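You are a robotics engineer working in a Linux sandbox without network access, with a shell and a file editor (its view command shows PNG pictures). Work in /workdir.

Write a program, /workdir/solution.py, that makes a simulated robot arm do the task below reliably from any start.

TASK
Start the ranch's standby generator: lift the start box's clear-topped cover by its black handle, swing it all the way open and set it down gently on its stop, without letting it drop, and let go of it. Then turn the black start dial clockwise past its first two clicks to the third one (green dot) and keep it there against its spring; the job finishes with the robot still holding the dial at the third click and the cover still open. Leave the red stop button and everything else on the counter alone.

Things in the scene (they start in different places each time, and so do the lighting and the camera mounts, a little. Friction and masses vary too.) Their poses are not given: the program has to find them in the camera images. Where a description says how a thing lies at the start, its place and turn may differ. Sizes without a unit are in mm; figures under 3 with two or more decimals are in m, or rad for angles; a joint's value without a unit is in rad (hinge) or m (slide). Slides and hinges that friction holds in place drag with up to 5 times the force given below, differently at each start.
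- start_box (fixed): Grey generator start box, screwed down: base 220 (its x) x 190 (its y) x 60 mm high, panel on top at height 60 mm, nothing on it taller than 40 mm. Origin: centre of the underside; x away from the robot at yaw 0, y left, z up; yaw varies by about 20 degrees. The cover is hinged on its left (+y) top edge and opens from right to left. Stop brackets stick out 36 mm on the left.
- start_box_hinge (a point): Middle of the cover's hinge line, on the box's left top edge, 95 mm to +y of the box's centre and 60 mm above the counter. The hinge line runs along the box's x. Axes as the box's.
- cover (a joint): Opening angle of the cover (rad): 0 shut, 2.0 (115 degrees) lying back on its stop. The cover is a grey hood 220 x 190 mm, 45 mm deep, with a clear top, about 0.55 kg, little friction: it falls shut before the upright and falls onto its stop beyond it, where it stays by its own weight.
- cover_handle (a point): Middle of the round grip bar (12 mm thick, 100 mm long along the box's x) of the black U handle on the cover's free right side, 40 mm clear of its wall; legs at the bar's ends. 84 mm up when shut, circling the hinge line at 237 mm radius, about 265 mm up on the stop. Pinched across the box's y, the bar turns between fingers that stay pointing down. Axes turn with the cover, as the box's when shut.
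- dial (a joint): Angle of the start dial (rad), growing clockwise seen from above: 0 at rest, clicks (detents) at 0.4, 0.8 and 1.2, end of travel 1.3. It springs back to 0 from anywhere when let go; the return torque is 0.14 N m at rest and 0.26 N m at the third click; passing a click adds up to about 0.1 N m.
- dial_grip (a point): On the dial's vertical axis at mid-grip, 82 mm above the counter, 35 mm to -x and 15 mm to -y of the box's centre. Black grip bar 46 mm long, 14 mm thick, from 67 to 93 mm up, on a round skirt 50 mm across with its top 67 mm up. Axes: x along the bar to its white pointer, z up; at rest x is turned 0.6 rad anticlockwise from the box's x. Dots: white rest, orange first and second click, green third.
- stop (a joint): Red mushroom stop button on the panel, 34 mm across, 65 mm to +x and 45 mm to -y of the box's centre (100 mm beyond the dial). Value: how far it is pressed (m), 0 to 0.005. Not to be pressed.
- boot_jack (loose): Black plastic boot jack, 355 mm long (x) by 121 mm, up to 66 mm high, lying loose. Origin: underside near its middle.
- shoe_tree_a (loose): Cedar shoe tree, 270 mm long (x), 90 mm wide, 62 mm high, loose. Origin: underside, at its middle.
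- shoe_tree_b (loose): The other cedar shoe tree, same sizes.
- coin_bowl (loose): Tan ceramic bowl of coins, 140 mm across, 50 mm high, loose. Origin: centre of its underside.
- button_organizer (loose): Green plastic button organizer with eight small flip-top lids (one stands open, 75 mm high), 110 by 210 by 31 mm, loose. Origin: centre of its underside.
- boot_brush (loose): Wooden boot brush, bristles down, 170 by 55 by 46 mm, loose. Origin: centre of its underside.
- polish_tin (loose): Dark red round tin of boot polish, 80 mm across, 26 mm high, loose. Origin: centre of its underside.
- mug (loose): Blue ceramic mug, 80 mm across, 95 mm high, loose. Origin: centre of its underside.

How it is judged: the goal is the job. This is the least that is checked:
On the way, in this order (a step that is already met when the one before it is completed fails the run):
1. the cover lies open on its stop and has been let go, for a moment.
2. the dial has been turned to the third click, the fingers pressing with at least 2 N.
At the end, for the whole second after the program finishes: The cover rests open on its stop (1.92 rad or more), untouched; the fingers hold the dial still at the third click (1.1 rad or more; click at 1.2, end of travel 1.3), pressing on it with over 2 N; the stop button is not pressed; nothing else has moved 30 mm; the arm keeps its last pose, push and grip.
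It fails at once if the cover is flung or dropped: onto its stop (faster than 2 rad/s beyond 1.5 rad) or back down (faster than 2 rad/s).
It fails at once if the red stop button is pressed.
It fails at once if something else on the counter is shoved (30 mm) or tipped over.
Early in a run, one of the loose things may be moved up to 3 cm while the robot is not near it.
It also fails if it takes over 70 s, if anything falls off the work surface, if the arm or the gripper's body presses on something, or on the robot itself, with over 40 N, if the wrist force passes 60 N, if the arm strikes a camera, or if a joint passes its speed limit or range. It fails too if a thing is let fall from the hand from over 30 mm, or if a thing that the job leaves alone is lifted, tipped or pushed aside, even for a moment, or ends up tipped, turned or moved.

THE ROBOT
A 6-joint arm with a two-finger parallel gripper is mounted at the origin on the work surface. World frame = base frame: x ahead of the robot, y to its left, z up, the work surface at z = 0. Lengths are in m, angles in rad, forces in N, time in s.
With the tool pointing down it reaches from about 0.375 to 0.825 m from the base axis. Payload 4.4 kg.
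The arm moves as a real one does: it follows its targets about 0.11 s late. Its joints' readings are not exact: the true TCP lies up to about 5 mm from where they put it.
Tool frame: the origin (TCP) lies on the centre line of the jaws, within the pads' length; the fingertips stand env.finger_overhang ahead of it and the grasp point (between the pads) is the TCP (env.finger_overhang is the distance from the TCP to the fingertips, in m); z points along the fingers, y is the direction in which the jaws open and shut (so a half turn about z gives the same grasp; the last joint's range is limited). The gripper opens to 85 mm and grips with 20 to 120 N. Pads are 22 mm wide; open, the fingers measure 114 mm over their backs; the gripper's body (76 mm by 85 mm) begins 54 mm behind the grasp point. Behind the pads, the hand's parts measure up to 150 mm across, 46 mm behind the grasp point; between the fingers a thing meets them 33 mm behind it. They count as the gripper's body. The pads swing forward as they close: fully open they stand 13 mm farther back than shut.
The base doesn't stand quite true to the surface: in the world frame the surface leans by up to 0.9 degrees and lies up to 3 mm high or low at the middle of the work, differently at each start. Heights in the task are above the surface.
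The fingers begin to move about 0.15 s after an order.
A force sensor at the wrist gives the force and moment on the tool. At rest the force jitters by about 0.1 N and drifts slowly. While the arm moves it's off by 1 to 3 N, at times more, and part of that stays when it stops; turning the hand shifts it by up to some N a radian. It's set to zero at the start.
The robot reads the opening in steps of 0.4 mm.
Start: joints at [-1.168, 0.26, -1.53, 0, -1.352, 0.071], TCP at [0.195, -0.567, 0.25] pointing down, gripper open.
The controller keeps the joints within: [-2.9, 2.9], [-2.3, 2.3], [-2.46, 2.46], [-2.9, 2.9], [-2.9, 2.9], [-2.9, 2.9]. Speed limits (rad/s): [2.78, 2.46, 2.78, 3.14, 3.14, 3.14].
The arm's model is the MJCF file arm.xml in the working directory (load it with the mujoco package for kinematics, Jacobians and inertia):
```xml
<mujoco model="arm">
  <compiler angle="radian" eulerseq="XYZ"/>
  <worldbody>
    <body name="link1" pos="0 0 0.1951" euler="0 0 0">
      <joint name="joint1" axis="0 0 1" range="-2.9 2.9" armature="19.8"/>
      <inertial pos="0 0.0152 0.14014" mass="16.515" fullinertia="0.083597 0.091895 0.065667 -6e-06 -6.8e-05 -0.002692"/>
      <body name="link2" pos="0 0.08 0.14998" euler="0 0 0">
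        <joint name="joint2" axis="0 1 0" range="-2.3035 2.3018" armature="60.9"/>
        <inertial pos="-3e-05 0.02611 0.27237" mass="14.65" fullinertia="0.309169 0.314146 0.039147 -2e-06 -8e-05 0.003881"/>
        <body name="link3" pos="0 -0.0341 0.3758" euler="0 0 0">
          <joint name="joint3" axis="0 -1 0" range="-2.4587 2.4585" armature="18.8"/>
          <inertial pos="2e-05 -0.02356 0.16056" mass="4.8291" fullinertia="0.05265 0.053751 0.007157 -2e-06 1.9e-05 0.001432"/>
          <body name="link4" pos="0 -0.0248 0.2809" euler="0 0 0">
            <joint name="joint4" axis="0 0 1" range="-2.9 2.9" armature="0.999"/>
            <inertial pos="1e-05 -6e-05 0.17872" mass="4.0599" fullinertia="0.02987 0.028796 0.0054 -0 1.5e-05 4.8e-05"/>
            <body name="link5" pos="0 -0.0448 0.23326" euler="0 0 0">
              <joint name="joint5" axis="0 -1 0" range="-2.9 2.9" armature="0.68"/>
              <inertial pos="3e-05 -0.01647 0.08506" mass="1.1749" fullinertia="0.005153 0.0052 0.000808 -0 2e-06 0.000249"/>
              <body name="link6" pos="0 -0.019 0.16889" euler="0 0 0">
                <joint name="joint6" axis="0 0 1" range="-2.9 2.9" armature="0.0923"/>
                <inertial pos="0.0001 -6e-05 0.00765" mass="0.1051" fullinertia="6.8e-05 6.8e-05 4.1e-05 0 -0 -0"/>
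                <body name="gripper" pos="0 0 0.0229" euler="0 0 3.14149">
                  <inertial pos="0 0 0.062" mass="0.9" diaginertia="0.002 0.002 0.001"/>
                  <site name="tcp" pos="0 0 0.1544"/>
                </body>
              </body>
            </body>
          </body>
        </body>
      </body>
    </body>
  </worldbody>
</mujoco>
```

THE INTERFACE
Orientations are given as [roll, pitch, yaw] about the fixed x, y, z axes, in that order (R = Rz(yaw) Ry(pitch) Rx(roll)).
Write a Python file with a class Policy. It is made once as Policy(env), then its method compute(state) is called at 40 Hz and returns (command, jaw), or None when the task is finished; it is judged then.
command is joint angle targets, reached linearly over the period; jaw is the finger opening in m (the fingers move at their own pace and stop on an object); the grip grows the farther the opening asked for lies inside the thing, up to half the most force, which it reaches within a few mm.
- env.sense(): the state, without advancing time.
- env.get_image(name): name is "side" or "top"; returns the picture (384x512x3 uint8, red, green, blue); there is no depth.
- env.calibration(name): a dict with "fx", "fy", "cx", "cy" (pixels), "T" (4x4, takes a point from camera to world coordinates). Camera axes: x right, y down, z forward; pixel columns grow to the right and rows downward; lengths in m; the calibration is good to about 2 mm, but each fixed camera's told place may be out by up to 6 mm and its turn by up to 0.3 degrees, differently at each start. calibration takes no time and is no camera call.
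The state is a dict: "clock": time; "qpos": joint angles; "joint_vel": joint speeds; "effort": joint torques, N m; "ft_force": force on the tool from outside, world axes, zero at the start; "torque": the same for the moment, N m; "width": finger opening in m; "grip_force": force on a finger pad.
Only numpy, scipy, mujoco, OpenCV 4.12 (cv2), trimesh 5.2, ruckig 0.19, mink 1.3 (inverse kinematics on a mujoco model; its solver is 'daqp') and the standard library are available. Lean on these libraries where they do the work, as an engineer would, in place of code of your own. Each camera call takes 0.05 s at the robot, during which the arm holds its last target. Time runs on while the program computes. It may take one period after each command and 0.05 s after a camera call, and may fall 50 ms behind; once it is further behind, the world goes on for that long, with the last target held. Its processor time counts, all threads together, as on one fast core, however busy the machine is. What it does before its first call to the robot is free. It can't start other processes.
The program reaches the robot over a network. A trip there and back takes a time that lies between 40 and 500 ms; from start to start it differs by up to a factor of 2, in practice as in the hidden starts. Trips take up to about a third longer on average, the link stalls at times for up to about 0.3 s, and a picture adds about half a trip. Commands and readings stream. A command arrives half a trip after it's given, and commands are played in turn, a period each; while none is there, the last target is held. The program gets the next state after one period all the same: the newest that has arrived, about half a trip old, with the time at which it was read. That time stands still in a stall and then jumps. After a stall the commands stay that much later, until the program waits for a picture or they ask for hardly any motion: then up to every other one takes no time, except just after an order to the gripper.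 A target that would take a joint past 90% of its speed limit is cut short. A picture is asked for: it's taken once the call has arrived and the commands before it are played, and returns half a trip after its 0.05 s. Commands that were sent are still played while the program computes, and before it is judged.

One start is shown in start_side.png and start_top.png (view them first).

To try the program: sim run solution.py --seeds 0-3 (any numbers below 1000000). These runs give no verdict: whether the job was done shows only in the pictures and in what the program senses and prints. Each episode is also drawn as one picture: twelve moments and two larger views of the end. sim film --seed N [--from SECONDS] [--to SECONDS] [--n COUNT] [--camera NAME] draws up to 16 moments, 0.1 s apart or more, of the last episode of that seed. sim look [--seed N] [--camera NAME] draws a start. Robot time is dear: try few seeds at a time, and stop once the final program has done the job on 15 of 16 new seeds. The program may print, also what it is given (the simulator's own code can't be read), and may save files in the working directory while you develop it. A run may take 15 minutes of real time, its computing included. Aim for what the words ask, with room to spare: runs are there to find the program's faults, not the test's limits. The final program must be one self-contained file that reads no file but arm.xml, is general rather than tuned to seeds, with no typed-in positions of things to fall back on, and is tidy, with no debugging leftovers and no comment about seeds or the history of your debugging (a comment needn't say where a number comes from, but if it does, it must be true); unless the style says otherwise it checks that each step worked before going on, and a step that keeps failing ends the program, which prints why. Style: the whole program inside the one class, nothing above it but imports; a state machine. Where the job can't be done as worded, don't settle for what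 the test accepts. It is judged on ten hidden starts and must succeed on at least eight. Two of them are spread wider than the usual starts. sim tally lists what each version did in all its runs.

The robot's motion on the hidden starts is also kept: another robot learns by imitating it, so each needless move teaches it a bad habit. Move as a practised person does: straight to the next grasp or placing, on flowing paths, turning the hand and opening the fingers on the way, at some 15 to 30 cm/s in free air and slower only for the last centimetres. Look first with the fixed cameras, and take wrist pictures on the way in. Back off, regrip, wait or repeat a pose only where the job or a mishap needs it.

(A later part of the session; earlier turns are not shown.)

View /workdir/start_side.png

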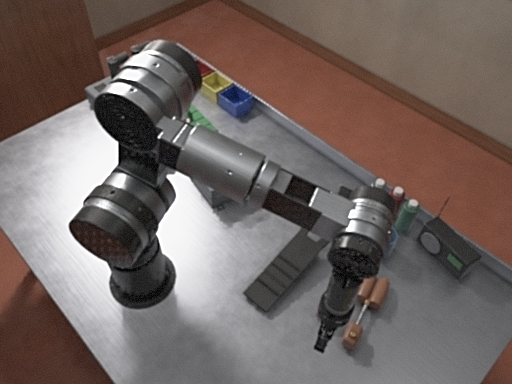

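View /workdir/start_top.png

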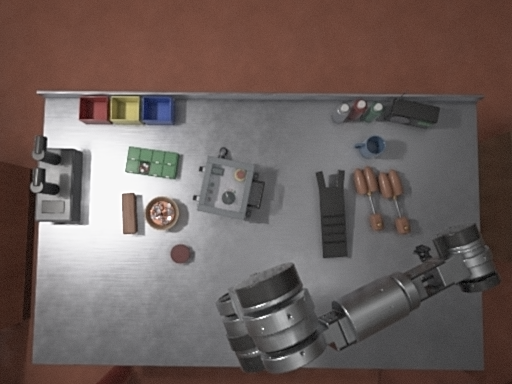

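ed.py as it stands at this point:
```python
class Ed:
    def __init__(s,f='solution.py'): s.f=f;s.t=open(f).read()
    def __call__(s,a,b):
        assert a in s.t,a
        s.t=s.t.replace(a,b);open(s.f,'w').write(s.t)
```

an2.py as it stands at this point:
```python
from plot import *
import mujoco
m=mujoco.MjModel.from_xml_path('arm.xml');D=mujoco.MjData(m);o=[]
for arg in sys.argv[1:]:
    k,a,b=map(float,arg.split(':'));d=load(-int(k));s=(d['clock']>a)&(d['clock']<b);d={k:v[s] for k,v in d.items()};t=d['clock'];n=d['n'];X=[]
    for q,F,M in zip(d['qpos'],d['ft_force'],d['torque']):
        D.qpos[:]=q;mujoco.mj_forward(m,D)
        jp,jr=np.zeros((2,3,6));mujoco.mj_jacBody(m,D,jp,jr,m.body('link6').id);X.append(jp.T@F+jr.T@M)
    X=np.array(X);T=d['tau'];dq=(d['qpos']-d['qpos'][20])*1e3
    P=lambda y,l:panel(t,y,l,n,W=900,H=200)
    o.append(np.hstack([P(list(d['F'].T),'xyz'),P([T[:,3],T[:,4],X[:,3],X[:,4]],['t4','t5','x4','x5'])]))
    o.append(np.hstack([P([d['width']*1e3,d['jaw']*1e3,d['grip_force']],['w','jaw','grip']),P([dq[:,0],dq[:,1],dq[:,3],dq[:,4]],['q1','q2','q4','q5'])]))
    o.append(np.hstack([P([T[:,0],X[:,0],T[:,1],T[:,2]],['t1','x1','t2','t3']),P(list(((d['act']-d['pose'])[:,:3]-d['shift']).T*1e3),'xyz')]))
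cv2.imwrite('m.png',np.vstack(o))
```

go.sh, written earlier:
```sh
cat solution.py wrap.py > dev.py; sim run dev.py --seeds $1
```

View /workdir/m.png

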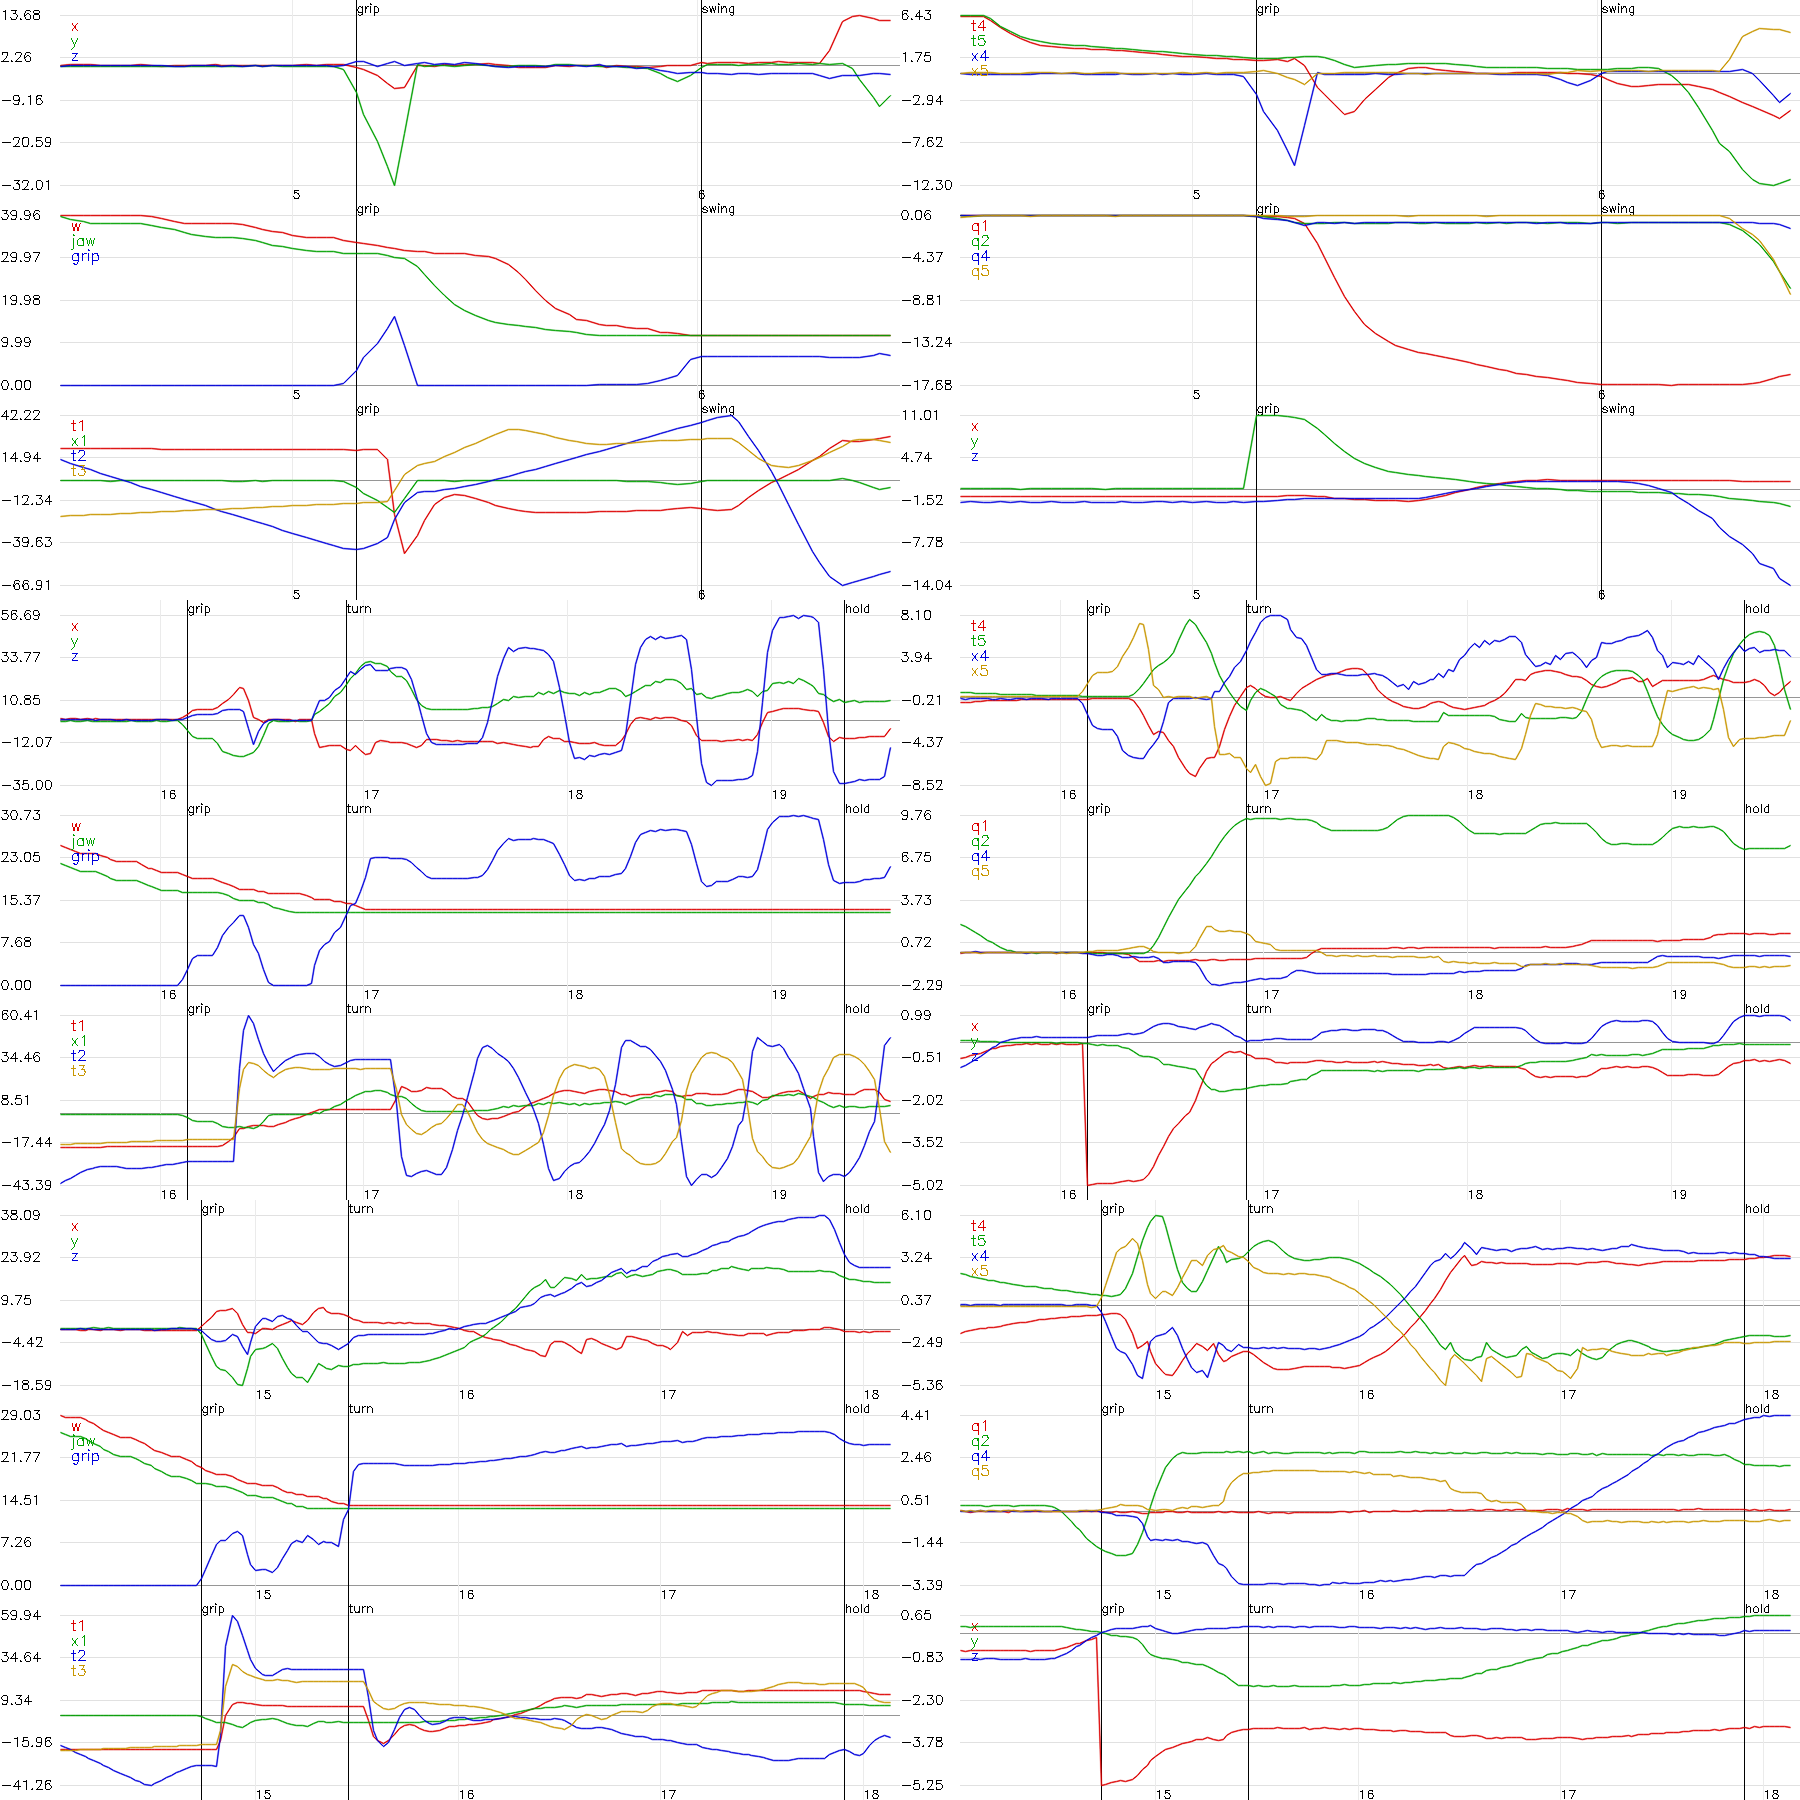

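```bash
cd /workdir; python - <<'E'
from ed import Ed
R=Ed()
R('''            self.shift += self.way() * miss
            self.enter(self.grip)
''','''            self.shift += self.way() * miss
            if self.thing == "dial" and abs(miss) > 0.0008:
                self.jaw = width + 0.0005
                self.enter(self.centre)
            else:
                self.enter(self.grip)
''')
R('''    def grip(self):''','''    def centre(self):
        """Gets over the dial's axis with the pad eased off: in contact the big joints stop short."""
        if np.abs(self.sensed["qpos"] - self.arm.q)[:3].max() < 0.002 or self.ticks > 48:
            self.enter(self.grip)

    def grip(self):''')
R("feel -> grip -> turn","feel -> centre -> grip -> turn")
a=R.t.index('        elif self.state in (self.feel, self.grip):');b=R.t.index('    def pushed(')
R(R.t[a:b],'''        elif self.state in (self.feel, self.centre, self.grip):
            # The wrist goes slack; feeding back its torque unwinds its servos.
            wanted = self.assist()
            self.trim[self.WRIST] = self.slack_trim(wanted + 0.45 * (wanted - self.motor_torques()))[self.WRIST]
        elif self.state in (self.turn, self.hold, self.turn_back):
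            # All but the last joint go slack. No torque feedback here: over the link it would ring.
            self.trim[:5] += 0.3 * (self.slack_trim(self.assist() - self.preload) - self.trim)[:5]
        else:
            self.trim *= 0.9

    def assist(self):
        """Motor torques that help an outside load against friction, too weak to move a joint alone."""
        limit = 0.65 * self.JOINT_FRICTION
        return np.clip(self.ASSIST * self.outside_torques(), -limit, limit)

    def slack_trim(self, torques):
        """Offsets with which the targets follow the readings while the servos add these torques."""
        return np.clip(self.sensed["qpos"] + torques / self.SERVO_STIFFNESS - self.arm.q, -0.04, 0.04)

''')
R("abs(width - grasp[\"thick\"]) < 0.002\n","abs(width - grasp[\"thick\"]) < 0.0015\n")
E
F='look->\|drawn\|printed\|The cover is\|reach->\|swing->\|set_down->'; for s in 212 214 203 207 134; do sh go.sh $s | grep -v "$F"; done; python an2.py 4:15.5:21 3:14:19 2:14:19
```

View /workdir/m.png

```text
seed 212: ran (20.39 s, 0.07 s of it while the program computed)
  peaks (forces smoothed over 0.04 s; joint_speed as a share of its limit): {'wrist_N': 33.53, 'joint_speed': 0.37}
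    6.12 feel->grip shift [ 0.  -0.2  0. ] F [-1.   4.  -2.6] Mz -0.01 w 15.1 g 1.7
    6.46 grip->swing shift [ 0.  -0.2  0. ] F [-8.7  9.2 -3.5] Mz 0.14 w 11.7 g 4.9
    15.70 feel->grip shift [-1.4  0.5  0. ] F [-2.2  2.6  1.2] Mz -0.03 w 15.5 g 1.5
    16.08 grip->turn shift [-1.4  0.5  0. ] F [ 14.7   0.7 -21.9] Mz -0.20 w 13.6 g 21.3
    18.53 turn->hold shift [-1.4  0.5  0. ] F [  0.8 -19.1  -7.5] Mz 0.27 w 13.6 g 22.3
    peaks {'look': 0, 'reach': 3, 'feel': 5, 'grip': 28, 'swing': 16, 'set_down': 11, 'turn': 34, 'hold': 20}
    box [ 0.606 -0.063  0.   ] 0.179
1 run
seed 214: ran (21.92 s, 0.11 s of it while the program computed)
  peaks (forces smoothed over 0.04 s; joint_speed as a share of its limit): {'wrist_N': 32.12, 'joint_speed': 0.38}
    6.39 feel->grip shift [ 0.  -1.9  0. ] F [ 0.1 -0.9 -0. ] Mz -0.02 w 12.1 g 1.3
    6.69 grip->swing shift [ 0.  -1.9  0. ] F [-0.1 -1.   0.7] Mz -0.04 w 11.7 g 5.9
    16.13 feel->centre shift [ 5.  -1.2  0. ] F [ 3.2 -5.5  1.6] Mz -0.04 w 19.6 g 2.8
    17.28 centre->grip shift [ 5.  -1.2  0. ] F [ 0.3 -0.8  0. ] Mz 0.01 w 20.0 g 0.0
    17.86 grip->turn shift [ 5.  -1.2  0. ] F [-7.9 17.7 14.1] Mz -0.16 w 13.9 g 12.6
    20.31 turn->hold shift [ 5.  -1.2  0. ] F [-5.8 -5.8  8.6] Mz 0.28 w 13.6 g 21.0
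    peaks {'look': 0, 'reach': 4, 'feel': 7, 'grip': 24, 'swing': 33, 'set_down': 16, 'centre': 27, 'turn': 24, 'hold': 12}
    box [0.559 0.012 0.   ] 0.219
1 run
seed 203: ran (19.94 s, 0.11 s of it while the program computed)
  peaks (forces smoothed over 0.04 s; joint_speed as a share of its limit): {'wrist_N': 25.74, 'joint_speed': 0.34}
    5.16 feel->grip shift [  0. -13.   0.] F [-0.4 -7.3  1.1] Mz -0.04 w 33.6 g 3.4
    6.01 grip->swing shift [  0. -13.   0.] F [ 0.8 -0.4 -1.9] Mz -0.10 w 11.7 g 6.7
    14.88 feel->centre shift [  4.2 -12.3   0. ] F [ 1.9 -2.5  0.8] Mz -0.03 w 19.2 g 1.3
    15.45 centre->grip shift [  4.2 -12.3   0. ] F [ 0.3 -0.2  0.1] Mz -0.00 w 19.6 g 0.0
    15.78 grip->turn shift [  4.2 -12.3   0. ] F [-15.6  16.4  13.4] Mz -0.27 w 13.6 g 23.2
    18.23 turn->hold shift [  4.2 -12.3   0. ] F [-10.  -10.    7.8] Mz 0.25 w 13.6 g 21.5
    peaks {'look': 0, 'reach': 3, 'feel': 7, 'grip': 33, 'swing': 16, 'set_down': 15, 'centre': 13, 'turn': 27, 'hold': 18}
    box [0.619 0.047 0.   ] -0.061
1 run
seed 207: ran (19.84 s, 0.11 s of it while the program computed)
  peaks (forces smoothed over 0.04 s; joint_speed as a share of its limit): {'wrist_N': 25.77, 'joint_speed': 0.42}
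    5.56 feel->grip shift [ 0.  -4.6  0. ] F [-0.9 -3.  -2.2] Mz -0.01 w 17.3 g 1.6
    6.03 grip->swing shift [ 0.  -4.6  0. ] F [  0.7 -15.8  -0.8] Mz -0.07 w 12.8 g 8.0
    14.73 feel->centre shift [ 5.2 -3.9  0. ] F [ 0.9 -1.9 -0.5] Mz -0.03 w 20.0 g 1.1
    15.41 centre->grip shift [ 5.2 -3.9  0. ] F [-0.3  0.2 -0.3] Mz -0.00 w 20.4 g 0.0
    15.78 grip->turn shift [ 5.2 -3.9  0. ] F [-3.7  0.9  1.8] Mz -0.18 w 13.6 g 21.0
    18.23 turn->hold shift [ 5.2 -3.9  0. ] F [ 7.7 -1.9 -3.5] Mz 0.27 w 13.6 g 20.6
    peaks {'look': 0, 'reach': 4, 'feel': 4, 'grip': 28, 'swing': 18, 'set_down': 14, 'centre': 20, 'turn': 12, 'hold': 9}
    box [ 0.464 -0.042  0.   ] 0.322
1 run
seed 134: ran (19.79 s, 0.09 s of it while the program computed)
  peaks (forces smoothed over 0.04 s; joint_speed as a share of its limit): {'wrist_N': 28.66, 'joint_speed': 0.41}
    5.11 feel->grip shift [0.  2.8 0. ] F [-0.5  3.4 -1.3] Mz -0.00 w 21.1 g 1.4
    5.61 grip->swing shift [0.  2.8 0. ] F [0.3 6.8 3.3] Mz -0.06 w 11.7 g 6.0
    14.43 feel->centre shift [3.3 3.5 0. ] F [ 2.  -2.7  0.9] Mz -0.03 w 18.5 g 1.7
    15.43 centre->grip shift [3.3 3.5 0. ] F [0.3 0.4 0.1] Mz -0.00 w 18.8 g 0.0
    15.72 grip->turn shift [3.3 3.5 0. ] F [-6.3  2.9 -1.3] Mz -0.14 w 13.6 g 18.0
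    18.18 turn->hold shift [3.3 3.5 0. ] F [-3.5 11.3  7.1] Mz 0.28 w 13.6 g 19.7
    peaks {'look': 0, 'reach': 4, 'feel': 4, 'grip': 21, 'swing': 29, 'set_down': 14, 'centre': 25, 'turn': 19, 'hold': 14}
    box [ 0.464 -0.078  0.   ] 0.162
1 run
```

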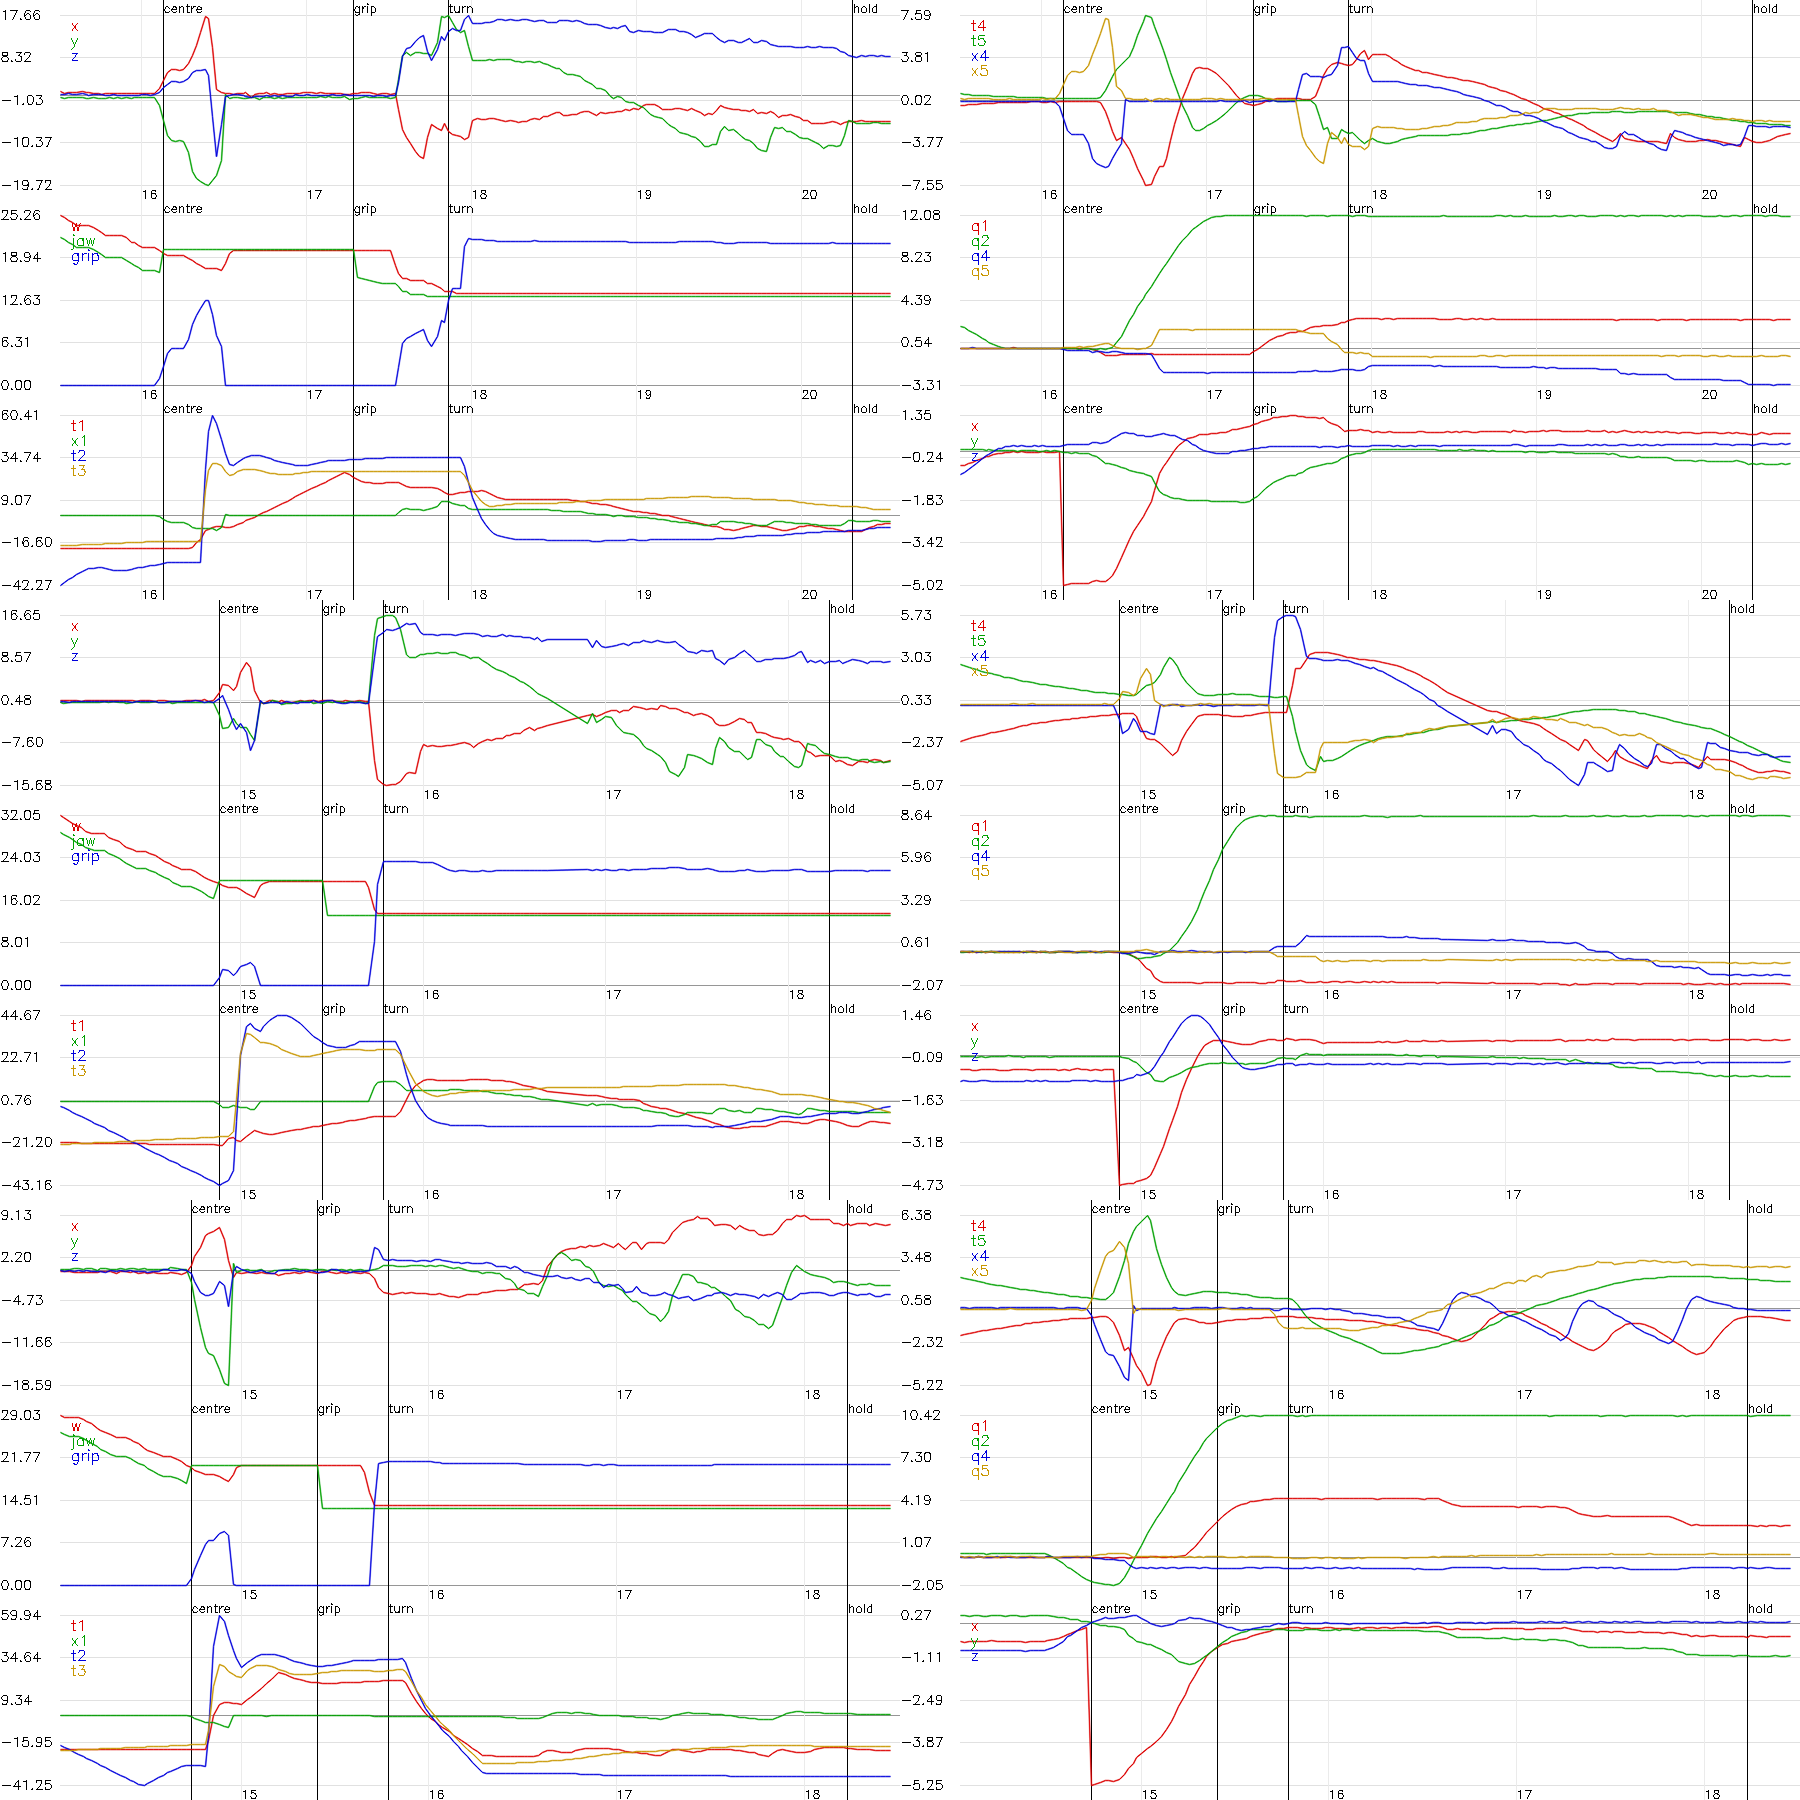

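```bash
cd /workdir; python - <<'E'
from ed import Ed
R=Ed()
R('''            self.trim[:5] += 0.3 * (self.slack_trim(self.assist() - self.preload) - self.trim)[:5]
''','''            # The preload is cancelled only under load, as unloaded servos would wind further.
            loaded = np.interp(np.linalg.norm(self.force), [6.0, 12.0], [0.0, 1.0])
            self.trim[:5] += 0.3 * (self.slack_trim(self.assist() - loaded * self.preload) - self.trim)[:5]
''')
E
sim run solution.py --seeds 300-307 | grep -v "printed:\|drawn"; sim run solution.py --seeds 308-315 | grep -v "printed:\|drawn"; ls pics | grep _3[01]
```

```text
seed 300: ran (20.7 s, 0.12 s of it while the program computed)
  peaks (forces smoothed over 0.04 s; joint_speed as a share of its limit): {'wrist_N': 27.11, 'joint_speed': 0.31}
    The cover is open and the dial is held at its third click.
seed 301: ran (19.06 s, 0.11 s of it while the program computed)
  peaks (forces smoothed over 0.04 s; joint_speed as a share of its limit): {'wrist_N': 18.01, 'joint_speed': 0.36}
    The cover is open and the dial is held at its third click.
seed 302: ran (19.67 s, 0.12 s of it while the program computed)
  peaks (forces smoothed over 0.04 s; joint_speed as a share of its limit): {'wrist_N': 26.76, 'joint_speed': 0.38}
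    The cover is open and the dial is held at its third click.
seed 303: ran (20.96 s, 0.12 s of it while the program computed)
  peaks (forces smoothed over 0.04 s; joint_speed as a share of its limit): {'wrist_N': 29.47, 'joint_speed': 0.31}
    The cover is open and the dial is held at its third click.
seed 304: ran (22.17 s, 0.09 s of it while the program computed)
  peaks (forces smoothed over 0.04 s; joint_speed as a share of its limit): {'wrist_N': 20.04, 'joint_speed': 0.33}
    The cover is open and the dial is held at its third click.
seed 305: ran (21.24 s, 0.09 s of it while the program computed)
  peaks (forces smoothed over 0.04 s; joint_speed as a share of its limit): {'wrist_N': 25.54, 'joint_speed': 0.33}
    The cover is open and the dial is held at its third click.
seed 306: ran (20.68 s, 0.11 s of it while the program computed)
  peaks (forces smoothed over 0.04 s; joint_speed as a share of its limit): {'wrist_N': 30.77, 'joint_speed': 0.37}
    The cover is open and the dial is held at its third click.
seed 307: ran (20.6 s, 0.07 s of it while the program computed)
  peaks (forces smoothed over 0.04 s; joint_speed as a share of its limit): {'wrist_N': 17.78, 'joint_speed': 0.34}
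    The cover is open and the dial is held at its third click.
8 run
seed 308: ran (22.36 s, 0.1 s of it while the program computed)
  peaks (forces smoothed over 0.04 s; joint_speed as a share of its limit): {'wrist_N': 25.56, 'joint_speed': 0.33}
    The cover is open and the dial is held at its third click.
seed 309: ran (19.37 s, 0.13 s of it while the program computed)
  peaks (forces smoothed over 0.04 s; joint_speed as a share of its limit): {'wrist_N': 25.53, 'joint_speed': 0.39}
    The cover is open and the dial is held at its third click.
seed 310: ran (21.76 s, 0.13 s of it while the program computed)
  peaks (forces smoothed over 0.04 s; joint_speed as a share of its limit): {'wrist_N': 32.63, 'joint_speed': 0.36}
    The cover is open and the dial is held at its third click.
seed 311: ran (19.55 s, 0.13 s of it while the program computed)
  peaks (forces smoothed over 0.04 s; joint_speed as a share of its limit): {'wrist_N': 23.75, 'joint_speed': 0.39}
    The cover is open and the dial is held at its third click.
seed 312: ran (20.08 s, 0.11 s of it while the program computed)
  peaks (forces smoothed over 0.04 s; joint_speed as a share of its limit): {'wrist_N': 20.33, 'joint_speed': 0.34}
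    The cover is open and the dial is held at its third click.
seed 313: ran (18.75 s, 0.1 s of it while the program computed)
  peaks (forces smoothed over 0.04 s; joint_speed as a share of its limit): {'wrist_N': 24.68, 'joint_speed': 0.34}
    The cover is open and the dial is held at its third click.
seed 314: ran (19.77 s, 0.08 s of it while the program computed)
  peaks (forces smoothed over 0.04 s; joint_speed as a share of its limit): {'wrist_N': 29.77, 'joint_speed': 0.4}
    The cover is open and the dial is held at its third click.
seed 315: ran (20.05 s, 0.11 s of it while the program computed)
  peaks (forces smoothed over 0.04 s; joint_speed as a share of its limit): {'wrist_N': 19.43, 'joint_speed': 0.34}
    The cover is open and the dial is held at its third click.
8 run
film_104_308.png
film_104_309.png
film_104_310.png
film_104_311.png
film_104_312.png
film_104_313.png
film_104_314.png
film_104_315.png
film_30_0.png
film_30_1.png
film_96_300.png
film_96_301.png
film_96_302.png
film_96_303.png
film_96_304.png
film_96_305.png
film_96_306.png
film_96_307.png
```

```bash
cd /workdir; python - <<'E'
import cv2,glob,numpy as np
fs=sorted(glob.glob('pics/film_*_3[01]?.png'),key=lambda f:f[-7:]);o=[];p=[]
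for f in fs:
    a=cv2.imread(f);o.append(cv2.resize(a[745:1025,760:1120],(480,373),interpolation=cv2.INTER_CUBIC))
cv2.imwrite('m.png',np.vstack([np.hstack(o[i*4:i*4+4]) for i in range(4)]))
E
sim tally | tail -8; awk 'length>112' solution.py; grep -n "seed\|debug" solution.py; wc -l solution.py
```

View /workdir/m.png

View /workdir/pics/film_104_310.png

```text
version 12, dev.py: 8 runs, on seeds 4-11; peak wrist force 36 N, highest fall 0 mm, largest shift of a thing to be left alone 0 mm
version 13, dev.py: 4 runs, on seeds 1-2,122,134; peak wrist force 53 N, highest fall 0 mm, largest shift of a thing to be left alone 0 mm
version 14, dev.py: 4 runs, on seeds 0-1,6,134; peak wrist force 44 N, highest fall 0 mm, largest shift of a thing to be left alone 0 mm
version 15, fault.py: 1 runs, on seeds 3; peak wrist force 28 N, highest fall 0 mm, largest shift of a thing to be left alone 0 mm
version 16, solution.py: 16 runs, on seeds 200-215; peak wrist force 60 N, highest fall 0 mm, largest shift of a thing to be left alone 0 mm
version 17, dev.py: 4 runs, on seeds 203,207,212,214; peak wrist force 60 N, highest fall 0 mm, largest shift of a thing to be left alone 0 mm
version 18, dev.py: 5 runs, on seeds 134,203,207,212,214; peak wrist force 34 N, highest fall 0 mm, largest shift of a thing to be left alone 0 mm
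version 19, solution.py as it stands: 16 runs, on seeds 300-315; peak wrist force 33 N, highest fall 0 mm, largest shift of a thing to be left alone 0 mm
            ("red", np.r_[ring(self.BUTTON, 0.012, 12), ring(self.BUTTON, 0.006, 6)], ring(self.BUTTON, 0.024, 12)),
514 solution.py
```

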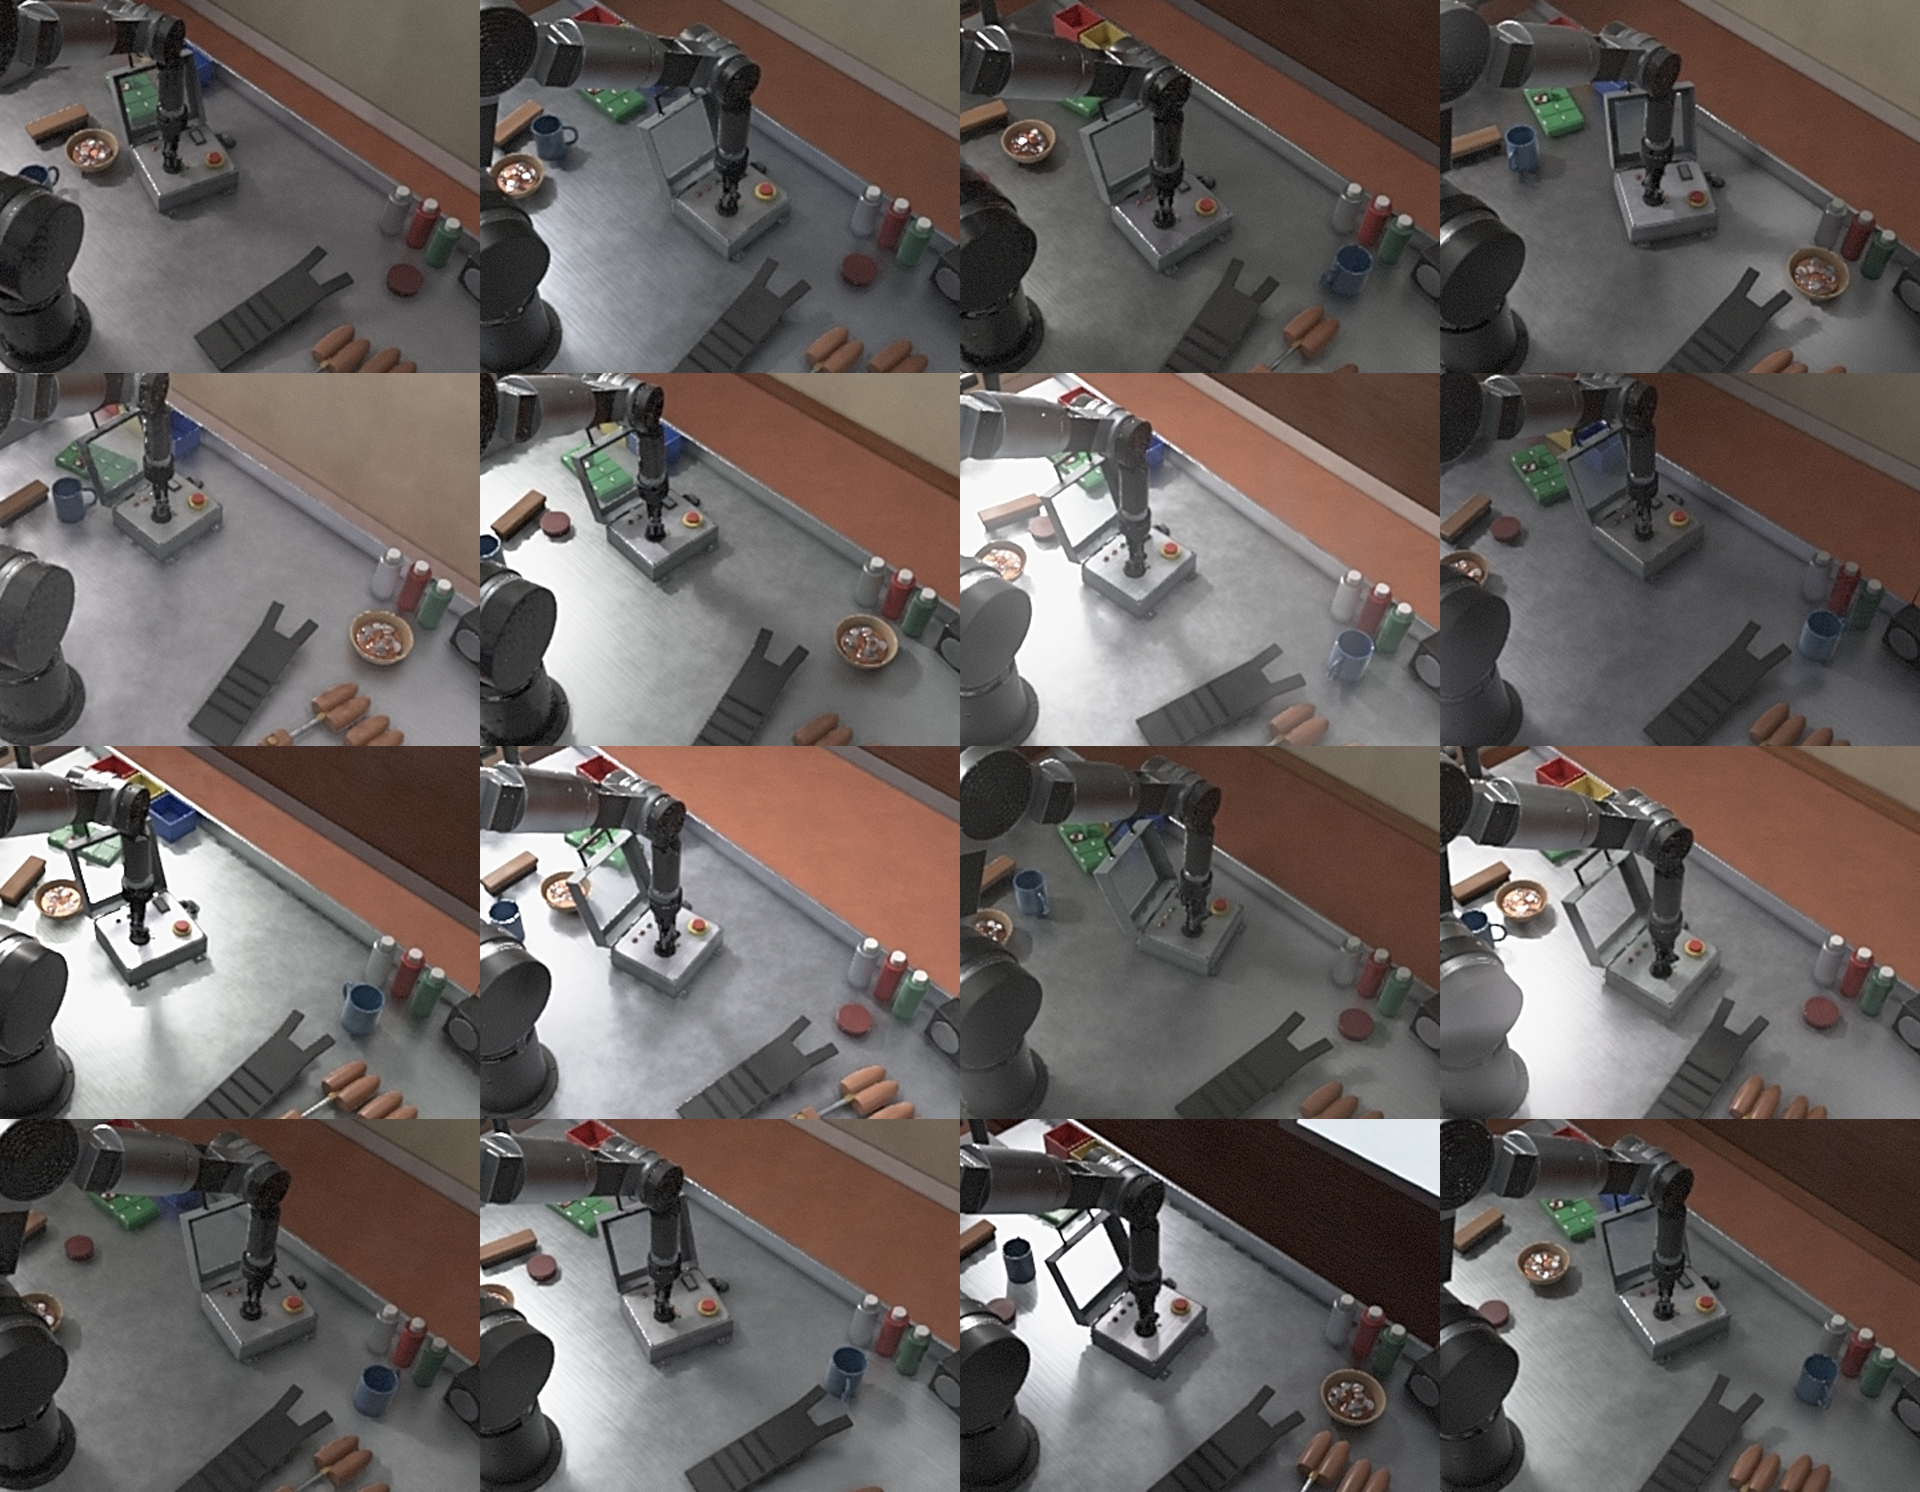

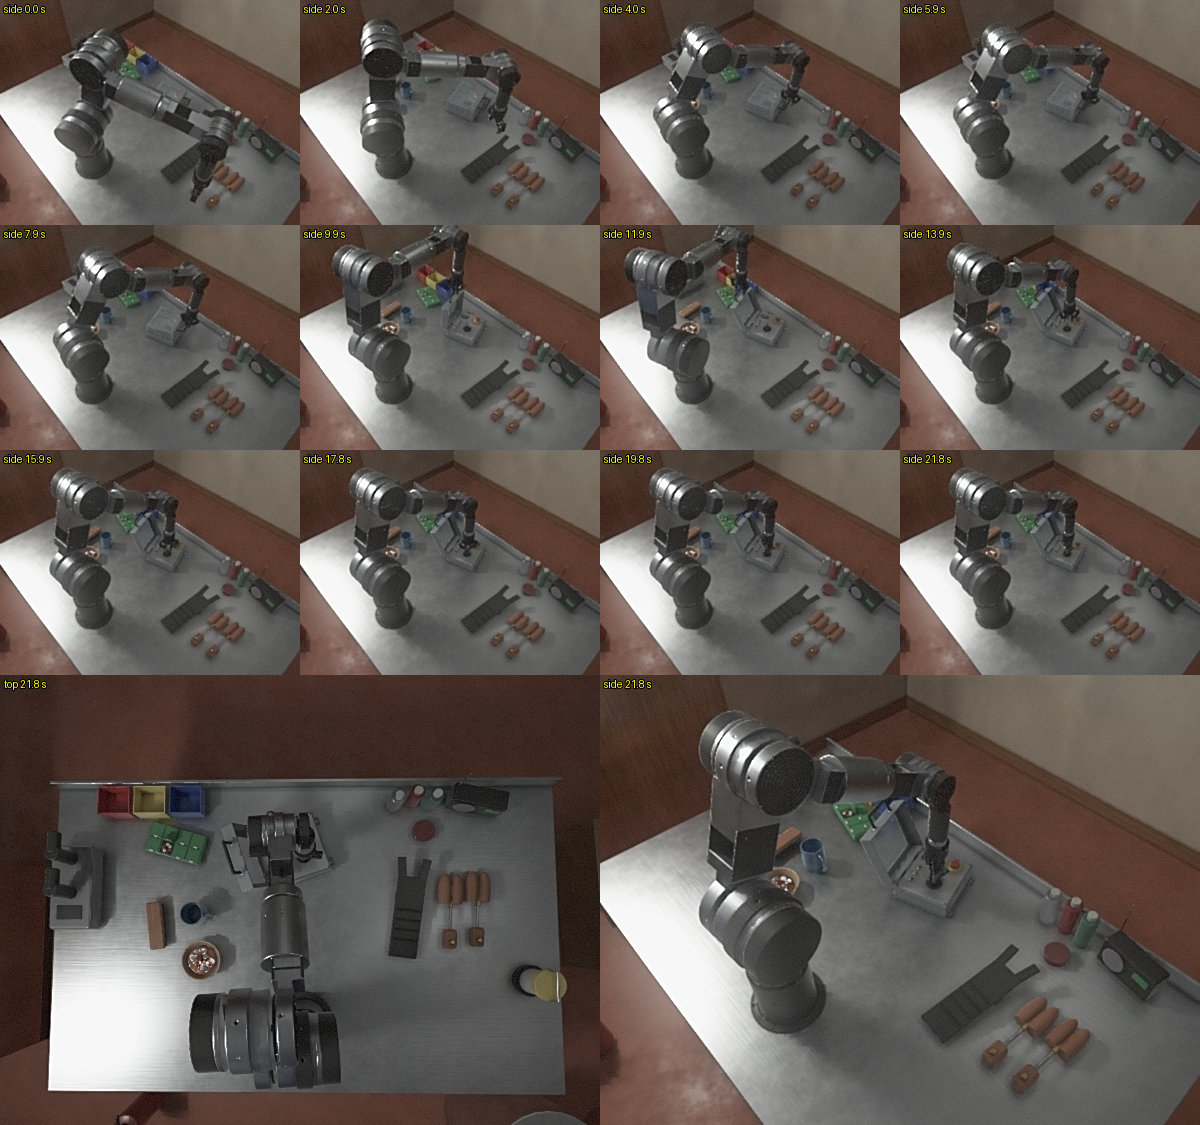

